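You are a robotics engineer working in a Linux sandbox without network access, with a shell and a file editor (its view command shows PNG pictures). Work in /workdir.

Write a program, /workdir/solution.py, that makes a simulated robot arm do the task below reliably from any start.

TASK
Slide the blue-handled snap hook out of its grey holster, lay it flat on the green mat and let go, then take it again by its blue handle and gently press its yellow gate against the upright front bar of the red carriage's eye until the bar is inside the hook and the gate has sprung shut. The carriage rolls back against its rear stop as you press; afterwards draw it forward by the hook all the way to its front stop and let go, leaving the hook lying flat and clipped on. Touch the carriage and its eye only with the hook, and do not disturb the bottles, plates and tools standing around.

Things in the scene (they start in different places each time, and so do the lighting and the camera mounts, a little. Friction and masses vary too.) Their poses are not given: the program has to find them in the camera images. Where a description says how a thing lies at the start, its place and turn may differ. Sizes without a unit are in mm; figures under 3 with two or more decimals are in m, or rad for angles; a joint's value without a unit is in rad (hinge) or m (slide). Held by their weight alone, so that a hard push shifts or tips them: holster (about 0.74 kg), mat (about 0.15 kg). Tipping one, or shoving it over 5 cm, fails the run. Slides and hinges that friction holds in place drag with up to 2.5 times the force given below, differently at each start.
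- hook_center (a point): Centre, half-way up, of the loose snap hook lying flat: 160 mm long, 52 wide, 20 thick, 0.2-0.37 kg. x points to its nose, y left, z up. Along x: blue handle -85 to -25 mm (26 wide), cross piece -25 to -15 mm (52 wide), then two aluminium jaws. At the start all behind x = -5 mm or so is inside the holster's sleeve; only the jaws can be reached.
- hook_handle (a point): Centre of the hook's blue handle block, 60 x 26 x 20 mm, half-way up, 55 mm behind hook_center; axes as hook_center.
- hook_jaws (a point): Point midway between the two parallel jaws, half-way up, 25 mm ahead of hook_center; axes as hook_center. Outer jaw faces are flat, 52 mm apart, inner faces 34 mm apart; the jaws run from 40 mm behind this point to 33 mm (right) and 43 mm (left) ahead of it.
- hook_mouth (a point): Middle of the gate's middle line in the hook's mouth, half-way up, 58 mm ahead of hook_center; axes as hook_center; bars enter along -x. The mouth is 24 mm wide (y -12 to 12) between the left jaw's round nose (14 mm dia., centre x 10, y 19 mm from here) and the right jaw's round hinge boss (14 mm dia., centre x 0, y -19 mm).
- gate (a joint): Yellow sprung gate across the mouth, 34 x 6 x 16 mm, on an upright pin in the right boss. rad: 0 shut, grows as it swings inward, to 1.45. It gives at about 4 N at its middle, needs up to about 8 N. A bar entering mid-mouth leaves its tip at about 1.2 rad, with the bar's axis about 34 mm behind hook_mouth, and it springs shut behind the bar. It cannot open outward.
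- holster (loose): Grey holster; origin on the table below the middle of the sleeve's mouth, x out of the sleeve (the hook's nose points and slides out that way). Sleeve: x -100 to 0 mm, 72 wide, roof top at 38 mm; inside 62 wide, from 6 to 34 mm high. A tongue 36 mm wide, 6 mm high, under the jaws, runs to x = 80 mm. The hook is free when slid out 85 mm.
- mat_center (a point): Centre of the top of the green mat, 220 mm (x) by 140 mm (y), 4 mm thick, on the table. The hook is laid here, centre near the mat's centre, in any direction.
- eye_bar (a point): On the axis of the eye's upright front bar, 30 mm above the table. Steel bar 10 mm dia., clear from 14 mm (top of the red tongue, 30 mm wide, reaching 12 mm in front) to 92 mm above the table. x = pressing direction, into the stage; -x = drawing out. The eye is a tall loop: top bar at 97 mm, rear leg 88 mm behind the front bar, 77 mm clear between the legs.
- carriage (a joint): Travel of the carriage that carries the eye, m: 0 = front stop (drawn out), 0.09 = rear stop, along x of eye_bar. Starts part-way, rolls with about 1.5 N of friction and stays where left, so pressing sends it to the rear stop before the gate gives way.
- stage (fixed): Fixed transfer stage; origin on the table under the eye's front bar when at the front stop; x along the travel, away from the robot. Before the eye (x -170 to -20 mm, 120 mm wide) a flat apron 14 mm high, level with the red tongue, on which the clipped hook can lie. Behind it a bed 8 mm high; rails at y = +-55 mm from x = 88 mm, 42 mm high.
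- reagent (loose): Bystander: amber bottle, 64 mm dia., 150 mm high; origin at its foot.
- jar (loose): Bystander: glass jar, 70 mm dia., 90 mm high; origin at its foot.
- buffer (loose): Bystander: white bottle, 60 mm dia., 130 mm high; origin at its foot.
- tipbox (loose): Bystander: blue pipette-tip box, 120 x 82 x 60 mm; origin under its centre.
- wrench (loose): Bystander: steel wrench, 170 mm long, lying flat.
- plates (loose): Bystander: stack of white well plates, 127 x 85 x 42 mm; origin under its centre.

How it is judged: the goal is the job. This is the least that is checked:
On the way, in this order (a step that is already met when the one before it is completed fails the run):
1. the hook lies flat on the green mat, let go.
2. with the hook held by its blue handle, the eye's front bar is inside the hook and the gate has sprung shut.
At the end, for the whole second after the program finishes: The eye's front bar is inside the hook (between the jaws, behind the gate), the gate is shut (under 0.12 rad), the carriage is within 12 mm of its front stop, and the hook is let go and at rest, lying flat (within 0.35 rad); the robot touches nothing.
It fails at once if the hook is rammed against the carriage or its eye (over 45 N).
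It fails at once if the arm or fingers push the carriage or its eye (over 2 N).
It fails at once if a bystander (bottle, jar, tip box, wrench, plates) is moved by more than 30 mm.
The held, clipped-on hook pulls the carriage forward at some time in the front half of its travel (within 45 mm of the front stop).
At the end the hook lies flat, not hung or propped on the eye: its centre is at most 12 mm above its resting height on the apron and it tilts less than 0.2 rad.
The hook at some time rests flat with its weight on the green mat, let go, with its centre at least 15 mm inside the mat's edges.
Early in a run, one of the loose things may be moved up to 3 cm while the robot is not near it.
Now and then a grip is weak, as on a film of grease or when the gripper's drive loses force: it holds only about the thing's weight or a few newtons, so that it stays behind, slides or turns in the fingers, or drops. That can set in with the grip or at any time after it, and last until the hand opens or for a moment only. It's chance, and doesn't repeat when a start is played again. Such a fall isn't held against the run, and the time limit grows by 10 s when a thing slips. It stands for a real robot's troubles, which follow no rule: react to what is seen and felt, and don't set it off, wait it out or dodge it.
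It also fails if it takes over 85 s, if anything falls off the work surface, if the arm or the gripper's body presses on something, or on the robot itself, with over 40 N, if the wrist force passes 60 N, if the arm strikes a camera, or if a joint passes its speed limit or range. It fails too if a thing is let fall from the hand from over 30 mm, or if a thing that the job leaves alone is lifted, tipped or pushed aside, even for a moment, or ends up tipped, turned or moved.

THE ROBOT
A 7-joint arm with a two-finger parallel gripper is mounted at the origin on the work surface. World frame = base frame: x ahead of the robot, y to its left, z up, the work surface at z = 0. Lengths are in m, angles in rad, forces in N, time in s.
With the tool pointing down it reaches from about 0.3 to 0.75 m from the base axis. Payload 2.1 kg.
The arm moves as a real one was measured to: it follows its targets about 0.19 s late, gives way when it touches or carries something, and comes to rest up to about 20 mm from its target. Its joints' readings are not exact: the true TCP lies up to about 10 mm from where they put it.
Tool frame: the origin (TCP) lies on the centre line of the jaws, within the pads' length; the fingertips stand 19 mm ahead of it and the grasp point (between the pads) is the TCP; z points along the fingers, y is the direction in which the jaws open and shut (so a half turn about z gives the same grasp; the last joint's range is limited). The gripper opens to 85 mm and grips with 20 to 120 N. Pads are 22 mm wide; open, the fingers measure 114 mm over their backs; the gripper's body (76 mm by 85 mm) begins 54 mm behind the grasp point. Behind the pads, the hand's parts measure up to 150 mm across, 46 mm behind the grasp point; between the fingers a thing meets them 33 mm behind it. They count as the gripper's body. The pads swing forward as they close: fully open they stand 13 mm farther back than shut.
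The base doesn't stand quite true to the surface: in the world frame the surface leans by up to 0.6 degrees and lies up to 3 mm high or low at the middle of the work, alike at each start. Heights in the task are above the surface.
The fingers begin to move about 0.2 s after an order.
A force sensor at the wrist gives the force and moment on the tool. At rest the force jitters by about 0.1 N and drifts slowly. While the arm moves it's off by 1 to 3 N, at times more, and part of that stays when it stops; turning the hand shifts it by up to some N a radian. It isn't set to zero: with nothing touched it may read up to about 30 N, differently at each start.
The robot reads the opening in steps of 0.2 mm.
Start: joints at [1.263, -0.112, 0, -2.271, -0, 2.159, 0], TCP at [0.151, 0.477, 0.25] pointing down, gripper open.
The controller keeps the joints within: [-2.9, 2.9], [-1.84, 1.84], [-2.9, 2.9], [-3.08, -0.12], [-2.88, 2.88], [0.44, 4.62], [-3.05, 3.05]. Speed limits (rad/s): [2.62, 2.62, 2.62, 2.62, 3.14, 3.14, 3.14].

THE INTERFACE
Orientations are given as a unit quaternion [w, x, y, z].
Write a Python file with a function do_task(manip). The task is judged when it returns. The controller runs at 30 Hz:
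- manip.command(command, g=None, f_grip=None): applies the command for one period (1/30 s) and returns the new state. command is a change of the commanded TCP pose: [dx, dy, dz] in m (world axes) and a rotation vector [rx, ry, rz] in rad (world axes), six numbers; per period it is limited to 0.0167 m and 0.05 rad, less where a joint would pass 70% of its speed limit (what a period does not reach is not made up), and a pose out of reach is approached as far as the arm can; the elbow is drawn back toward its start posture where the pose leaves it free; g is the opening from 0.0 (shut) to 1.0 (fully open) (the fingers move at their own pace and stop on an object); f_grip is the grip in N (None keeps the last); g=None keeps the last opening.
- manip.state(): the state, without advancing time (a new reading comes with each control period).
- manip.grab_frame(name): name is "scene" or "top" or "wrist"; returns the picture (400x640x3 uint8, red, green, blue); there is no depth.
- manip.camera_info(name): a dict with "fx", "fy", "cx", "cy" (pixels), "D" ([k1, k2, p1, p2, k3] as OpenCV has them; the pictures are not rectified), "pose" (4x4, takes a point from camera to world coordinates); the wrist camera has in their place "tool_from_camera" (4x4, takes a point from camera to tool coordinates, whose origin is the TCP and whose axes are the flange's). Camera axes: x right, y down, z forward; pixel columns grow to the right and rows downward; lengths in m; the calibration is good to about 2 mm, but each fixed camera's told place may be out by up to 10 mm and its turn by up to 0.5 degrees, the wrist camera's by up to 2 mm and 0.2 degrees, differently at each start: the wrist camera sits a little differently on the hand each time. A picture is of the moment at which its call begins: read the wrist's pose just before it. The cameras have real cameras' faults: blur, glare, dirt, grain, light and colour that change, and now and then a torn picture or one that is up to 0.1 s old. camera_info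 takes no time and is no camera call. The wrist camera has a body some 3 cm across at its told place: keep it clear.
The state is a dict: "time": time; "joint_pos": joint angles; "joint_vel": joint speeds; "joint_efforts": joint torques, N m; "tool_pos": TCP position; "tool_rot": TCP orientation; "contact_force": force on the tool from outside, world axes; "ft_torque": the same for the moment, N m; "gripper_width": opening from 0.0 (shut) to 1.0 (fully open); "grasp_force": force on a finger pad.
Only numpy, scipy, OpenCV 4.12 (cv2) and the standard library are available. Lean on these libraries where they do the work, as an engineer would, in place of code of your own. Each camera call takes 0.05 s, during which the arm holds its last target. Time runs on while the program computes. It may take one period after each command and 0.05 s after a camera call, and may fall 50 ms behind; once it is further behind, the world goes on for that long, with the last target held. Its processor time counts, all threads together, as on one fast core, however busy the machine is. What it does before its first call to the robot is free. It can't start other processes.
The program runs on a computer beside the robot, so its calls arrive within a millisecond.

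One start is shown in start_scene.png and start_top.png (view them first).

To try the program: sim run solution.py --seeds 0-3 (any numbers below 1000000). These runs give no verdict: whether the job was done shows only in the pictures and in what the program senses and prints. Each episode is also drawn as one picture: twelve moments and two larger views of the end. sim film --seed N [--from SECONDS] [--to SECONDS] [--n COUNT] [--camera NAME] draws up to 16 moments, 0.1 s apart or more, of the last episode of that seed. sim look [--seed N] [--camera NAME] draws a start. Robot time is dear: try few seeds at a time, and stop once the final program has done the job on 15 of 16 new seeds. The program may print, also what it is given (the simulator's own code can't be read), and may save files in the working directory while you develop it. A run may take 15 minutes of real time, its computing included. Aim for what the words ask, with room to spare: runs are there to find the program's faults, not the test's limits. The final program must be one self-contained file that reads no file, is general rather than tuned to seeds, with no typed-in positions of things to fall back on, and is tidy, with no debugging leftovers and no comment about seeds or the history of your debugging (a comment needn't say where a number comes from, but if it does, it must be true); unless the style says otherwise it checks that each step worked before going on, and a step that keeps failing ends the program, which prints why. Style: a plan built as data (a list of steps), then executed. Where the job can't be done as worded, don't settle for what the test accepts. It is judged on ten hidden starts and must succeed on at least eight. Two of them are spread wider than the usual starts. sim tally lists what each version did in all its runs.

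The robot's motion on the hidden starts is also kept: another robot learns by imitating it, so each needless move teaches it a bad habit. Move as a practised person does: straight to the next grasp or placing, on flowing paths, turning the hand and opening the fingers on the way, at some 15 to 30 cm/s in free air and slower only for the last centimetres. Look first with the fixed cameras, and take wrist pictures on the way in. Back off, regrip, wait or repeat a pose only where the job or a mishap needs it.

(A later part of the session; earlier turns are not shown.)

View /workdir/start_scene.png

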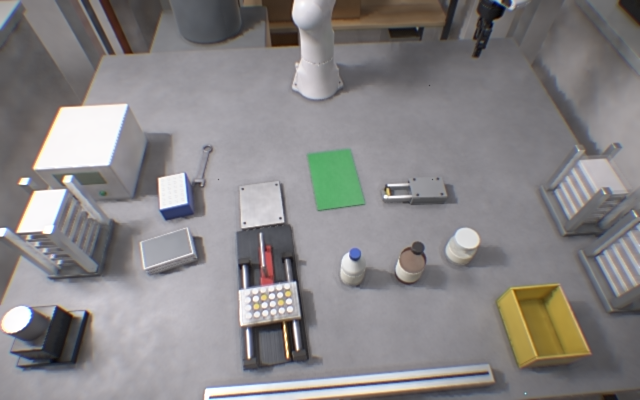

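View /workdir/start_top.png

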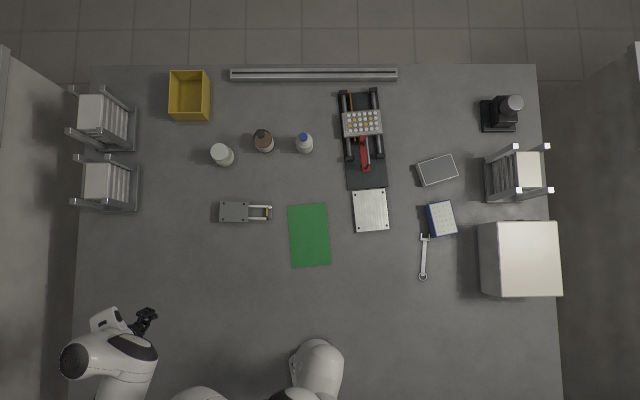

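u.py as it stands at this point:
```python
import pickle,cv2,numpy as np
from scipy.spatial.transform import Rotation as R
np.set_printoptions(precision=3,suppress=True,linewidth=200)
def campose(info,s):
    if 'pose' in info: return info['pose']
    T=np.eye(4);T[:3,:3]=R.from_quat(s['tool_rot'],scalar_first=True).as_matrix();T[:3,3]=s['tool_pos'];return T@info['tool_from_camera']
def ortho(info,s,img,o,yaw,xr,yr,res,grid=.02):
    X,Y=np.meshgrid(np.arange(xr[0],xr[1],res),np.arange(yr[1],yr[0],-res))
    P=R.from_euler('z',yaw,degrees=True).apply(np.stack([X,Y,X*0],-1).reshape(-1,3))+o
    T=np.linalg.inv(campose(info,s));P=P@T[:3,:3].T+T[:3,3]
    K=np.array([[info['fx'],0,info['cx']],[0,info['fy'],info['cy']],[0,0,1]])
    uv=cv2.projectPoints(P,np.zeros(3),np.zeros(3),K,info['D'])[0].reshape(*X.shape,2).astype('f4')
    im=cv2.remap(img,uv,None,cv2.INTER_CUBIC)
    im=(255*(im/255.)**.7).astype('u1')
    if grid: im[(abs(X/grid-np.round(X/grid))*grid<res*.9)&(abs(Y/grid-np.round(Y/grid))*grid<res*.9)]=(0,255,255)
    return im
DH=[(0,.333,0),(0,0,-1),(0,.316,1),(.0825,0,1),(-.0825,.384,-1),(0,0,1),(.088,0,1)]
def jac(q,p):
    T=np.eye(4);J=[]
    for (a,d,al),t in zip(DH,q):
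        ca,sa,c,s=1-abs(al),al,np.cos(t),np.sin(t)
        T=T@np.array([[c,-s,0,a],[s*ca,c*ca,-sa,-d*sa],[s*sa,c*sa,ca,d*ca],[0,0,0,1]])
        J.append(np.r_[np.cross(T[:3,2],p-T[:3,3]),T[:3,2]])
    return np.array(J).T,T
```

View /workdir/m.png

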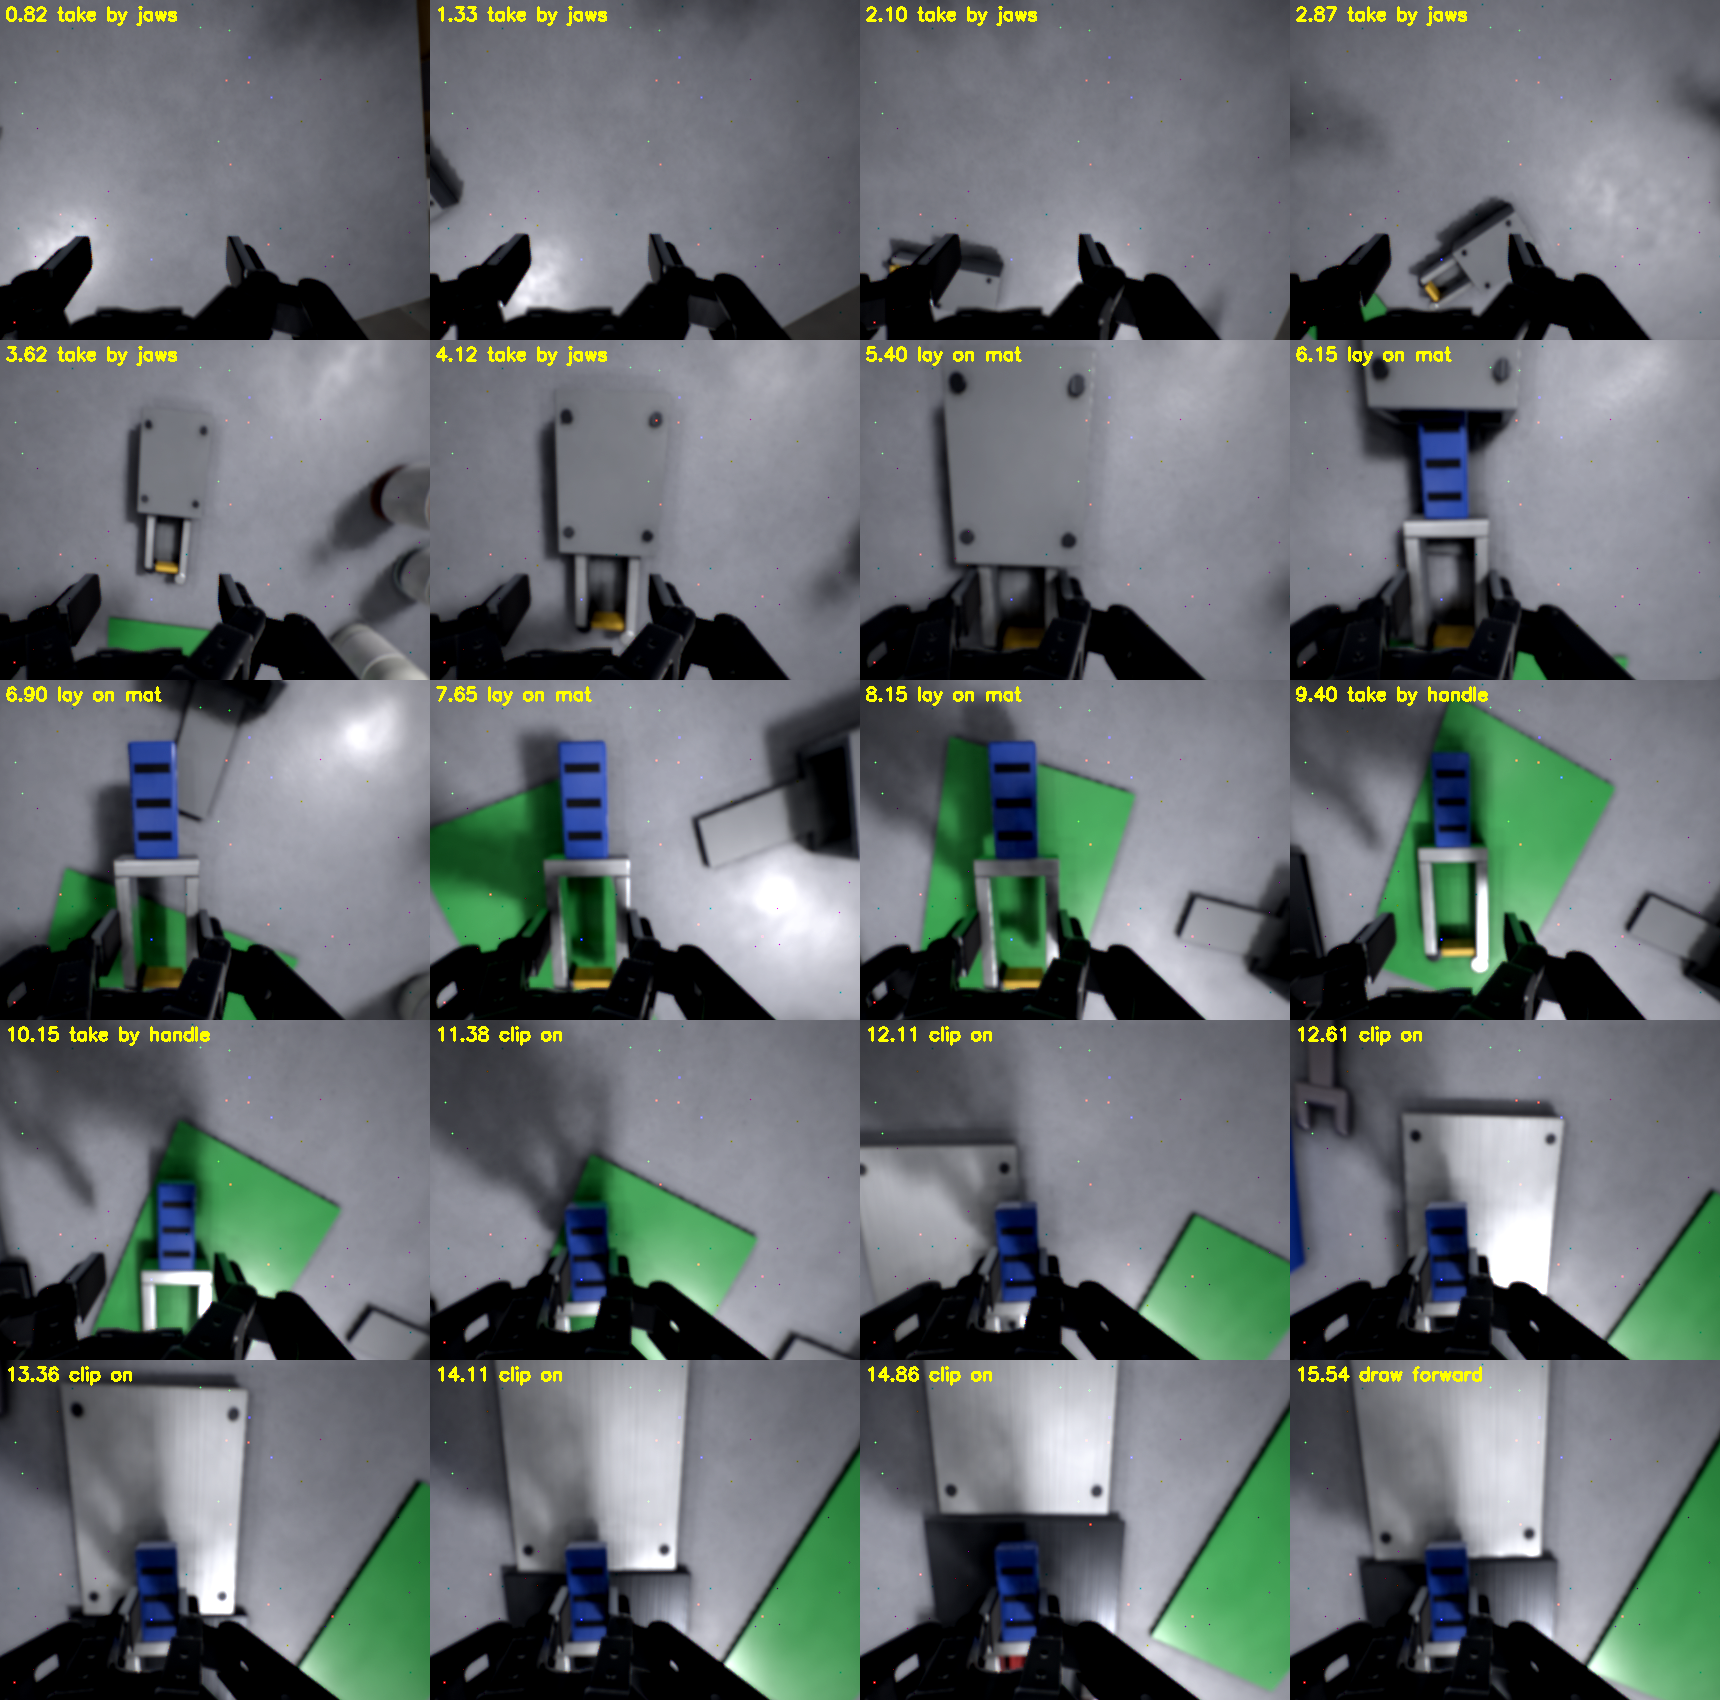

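```bash
cd /workdir; cat > probe2.py <<'E'
import numpy as np, pickle
def do_task(m):
    log=[];c=np.zeros(6)
    rad=np.array([.303,.953,0,0,0,0]);tan=np.array([.953,-.303,0,0,0,0])
    for d in (rad*.012,tan*.012,np.eye(6)[2]*.012,np.eye(6)[5]*.04):
        for sg in (-1,1):
            for i in range(27):
                u=d*sg*(i<4);c=c+u;log.append((c,d,m.command(u)))
    pickle.dump(log,open('/workdir/data/p2.pkl','wb'))
E
sim run probe2.py --seeds 3; python3 - <<'E'
from u import *
np.set_printoptions(precision=2)
log=pickle.load(open('data/p2.pkl','rb'))
for k in range(8):
    L=log[k*27:k*27+27];d=L[0][1];s0=log[max(0,k*27-1)][2]
    y=[np.r_[s['tool_pos']-s0['tool_pos'],(R.from_quat(s['tool_rot'],scalar_first=True)*R.from_quat(s0['tool_rot'],scalar_first=True).inv()).as_rotvec()]@d/(d@d)/4 for _,_,s in L]
    print(np.abs(y))
log,pics,fits=pickle.load(open('data/r3.pkl','rb'))
for n,s,*_ in log:
    if np.linalg.norm(s['contact_force'])>12: print(n,round(s['time'],2),s['contact_force'])
E
```

View /workdir/pics/film_28_3.png

```text
seed 3: ran (8.5 s)
  peaks (forces smoothed over 0.04 s; joint_speed as a share of its limit): {'wrist_N': 2.66, 'joint_speed': 0.21}
seed 3 drawn, picture: /workdir/pics/film_29_3.png
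1 run
[0.   0.   0.   0.01 0.05 0.13 0.23 0.35 0.46 0.57 0.65 0.73 0.78 0.83 0.86 0.88 0.9  0.91 0.92 0.92 0.92 0.93 0.93 0.93 0.93 0.93 0.94]
[0.   0.   0.   0.01 0.04 0.1  0.19 0.3  0.41 0.5  0.59 0.65 0.71 0.74 0.77 0.79 0.8  0.81 0.82 0.82 0.82 0.82 0.83 0.83 0.83 0.83 0.84]
[0.   0.   0.   0.02 0.06 0.14 0.26 0.41 0.56 0.69 0.81 0.9  0.97 1.01 1.02 1.02 1.02 1.01 1.01 1.   1.   1.   1.   0.99 0.99 0.99 0.99]
[0.   0.   0.01 0.03 0.08 0.16 0.28 0.43 0.57 0.71 0.82 0.91 0.97 1.01 1.02 1.02 1.02 1.01 1.01 1.01 1.01 1.   1.   1.   1.   1.   1.  ]
[0.   0.   0.   0.02 0.05 0.13 0.24 0.37 0.51 0.65 0.77 0.87 0.95 1.   1.04 1.06 1.06 1.06 1.06 1.06 1.06 1.06 1.06 1.06 1.06 1.06 1.06]
[0.   0.   0.   0.02 0.06 0.13 0.24 0.37 0.51 0.64 0.76 0.86 0.94 0.99 1.03 1.05 1.06 1.06 1.06 1.06 1.06 1.06 1.06 1.05 1.06 1.06 1.05]
[0.   0.   0.   0.01 0.08 0.19 0.32 0.43 0.52 0.58 0.62 0.66 0.68 0.7  0.71 0.72 0.73 0.74 0.74 0.74 0.75 0.75 0.75 0.75 0.75 0.75 0.75]
[0.   0.   0.   0.01 0.07 0.18 0.31 0.42 0.5  0.56 0.6  0.64 0.66 0.68 0.69 0.7  0.71 0.72 0.72 0.72 0.72 0.73 0.73 0.73 0.73 0.73 0.73]
take by jaws 5.3 [ 0.24 -5.71 27.63]
take by jaws 5.37 [ 0.92  2.04 12.09]
lay on mat 5.4 [ 0.15  2.48 13.44]
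lay on mat 5.48 [-0.25  2.58 15.22]
lay on mat 5.52 [-0.19  2.45 14.81]
lay on mat 5.55 [ 0.74  1.96 14.71]
lay on mat 5.58 [ 0.61  2.28 15.08]
lay on mat 5.62 [ 1.04  2.48 14.53]
lay on mat 5.65 [ 1.66  2.55 14.12]
lay on mat 5.73 [ 1.97  2.74 11.74]
lay on mat 8.57 [-9.87 17.75 68.47]
lay on mat 8.63 [ 2.51 -4.26 10.98]
draw forward 15.62 [14.95  6.61 -9.83]
leave clipped 16.09 [-27.07   5.39  96.65]
leave clipped 16.16 [-3.09  1.67 21.29]
```

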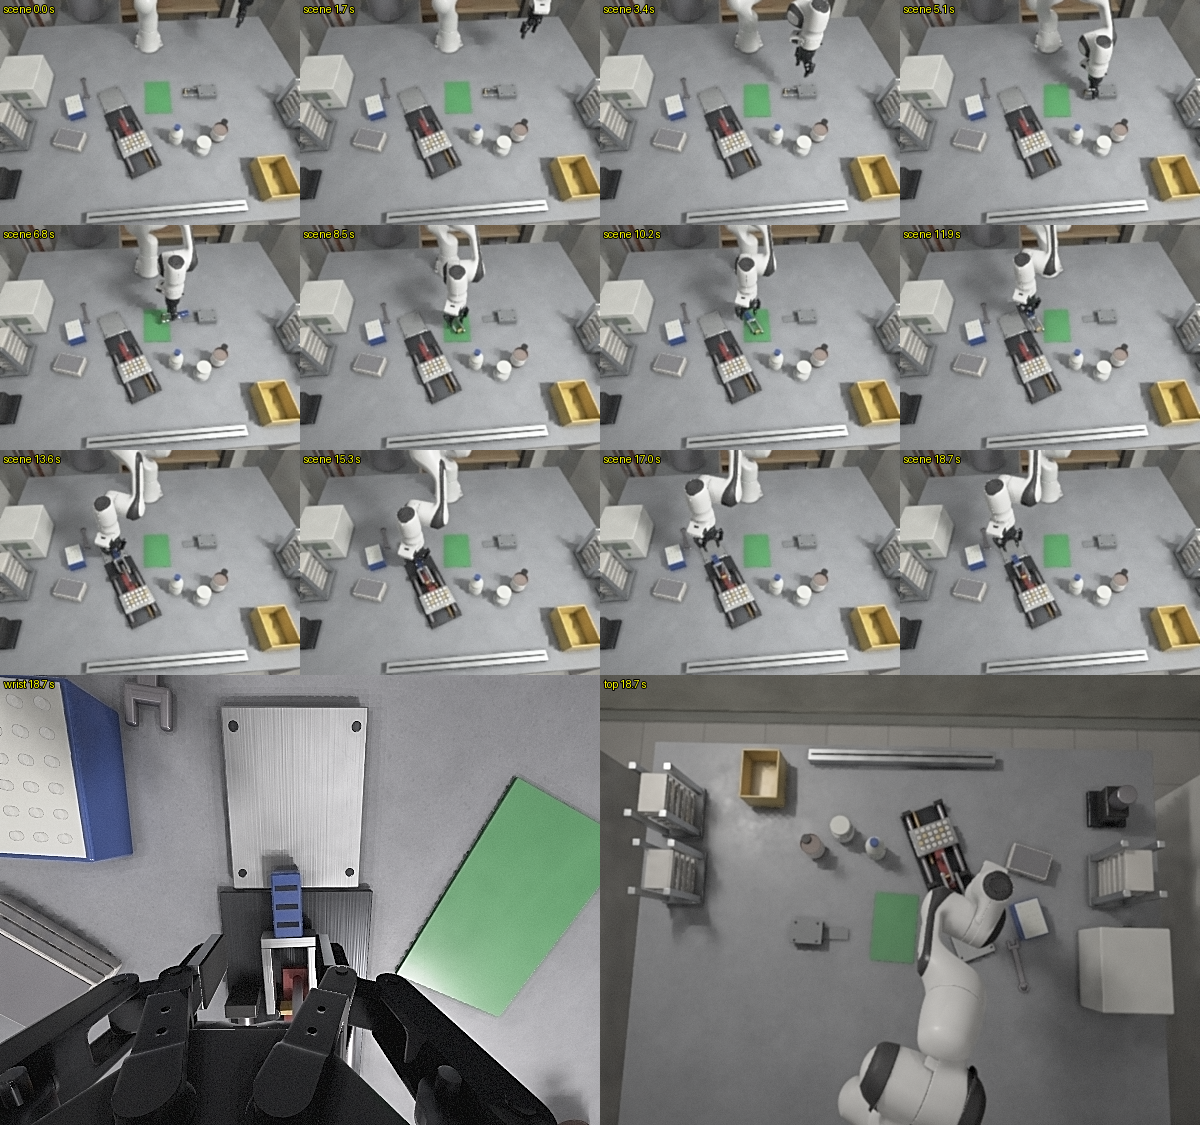

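```bash
cd /workdir; cat > t4.py <<'E'
from u import *
from scipy.optimize import least_squares
from scipy.signal import lsim
l1,_=pickle.load(open('data/p1.pkl','rb'));l2=pickle.load(open('data/p2.pkl','rb'))
Q=lambda s:R.from_quat(s['tool_rot'],scalar_first=True)
s0=l2[0][2]
l2=[(s0['tool_pos']+c[:3],(R.from_rotvec(c[3:])*Q(s0)).as_quat(),s) for c,d,s in l2]
D=[]
for L in (l1,l2):
    t=np.array([s['time'] for *_,s in L]);J=np.array([jac(s['joint_pos'],s['tool_pos'])[0] for *_,s in L])
    dc=np.array([np.zeros(6)]+[np.r_[b[0]-a[0],(R.from_quat(b[1])*R.from_quat(a[1]).inv()).as_rotvec()] for a,b in zip(L,L[1:])])
    e=np.array([np.r_[p-s['tool_pos'],(R.from_quat(q)*Q(s).inv()).as_rotvec()] for p,q,s in L]);dc[0]=e[0]
    D.append((t,J,np.linalg.pinv(J),dc,e))
def res(x):
    out=[]
    for t,J,Ji,dc,e in D:
        z=np.zeros(7);c=np.cumsum(dc,0);y=[]
        for j,ji,d,ci in zip(J,Ji,dc,c):
            z=np.clip(z+ji@d,-x[3:10],x[3:10]);y.append(ci-j@z)
        T=np.arange(0,t[-1]+.1,1/300);U=np.array(y)[np.clip(np.searchsorted(t-1/30,T)-1,0,None)]
        k=np.arange(0,1.5,1/300);w,ze=x[1],x[2];wd=w*np.sqrt(1-ze**2+0j);h=(np.exp(-ze*w*k)*np.sin(wd*k)/wd).real;h/=h.sum()
        Y=np.array([np.interp(t-x[0],T,np.convolve(U[:,i],h)[:len(T)]) for i in range(6)]).T
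        out.append((c-Y-e)*[1,1,1,.2,.2,.2])
    return np.vstack(out)
x0=np.r_[.06,11,.8,[.008]*7]
r=least_squares(lambda x:res(x).ravel(),x0,x_scale=x0,diff_step=.02,bounds=(0,np.inf));print(r.x[:3],r.x[3:]*1e3,res(r.x).std(0)*1e3,res(r.x).mean(0)*1e3)
x=r.x.copy();x[3:]=0;print(res(x).std(0)*1e3)
E
python3 t4.py
```

```text
[0.071 9.918 0.727] [ 0.116  3.615  0.085  5.562  4.971 13.602 17.579] [3.068 2.294 2.885 1.852 1.297 1.406] [ 0.45   1.129 -2.074  0.087 -0.165  0.192]
[3.591 3.037 2.847 2.24  2.228 3.35 ]
```

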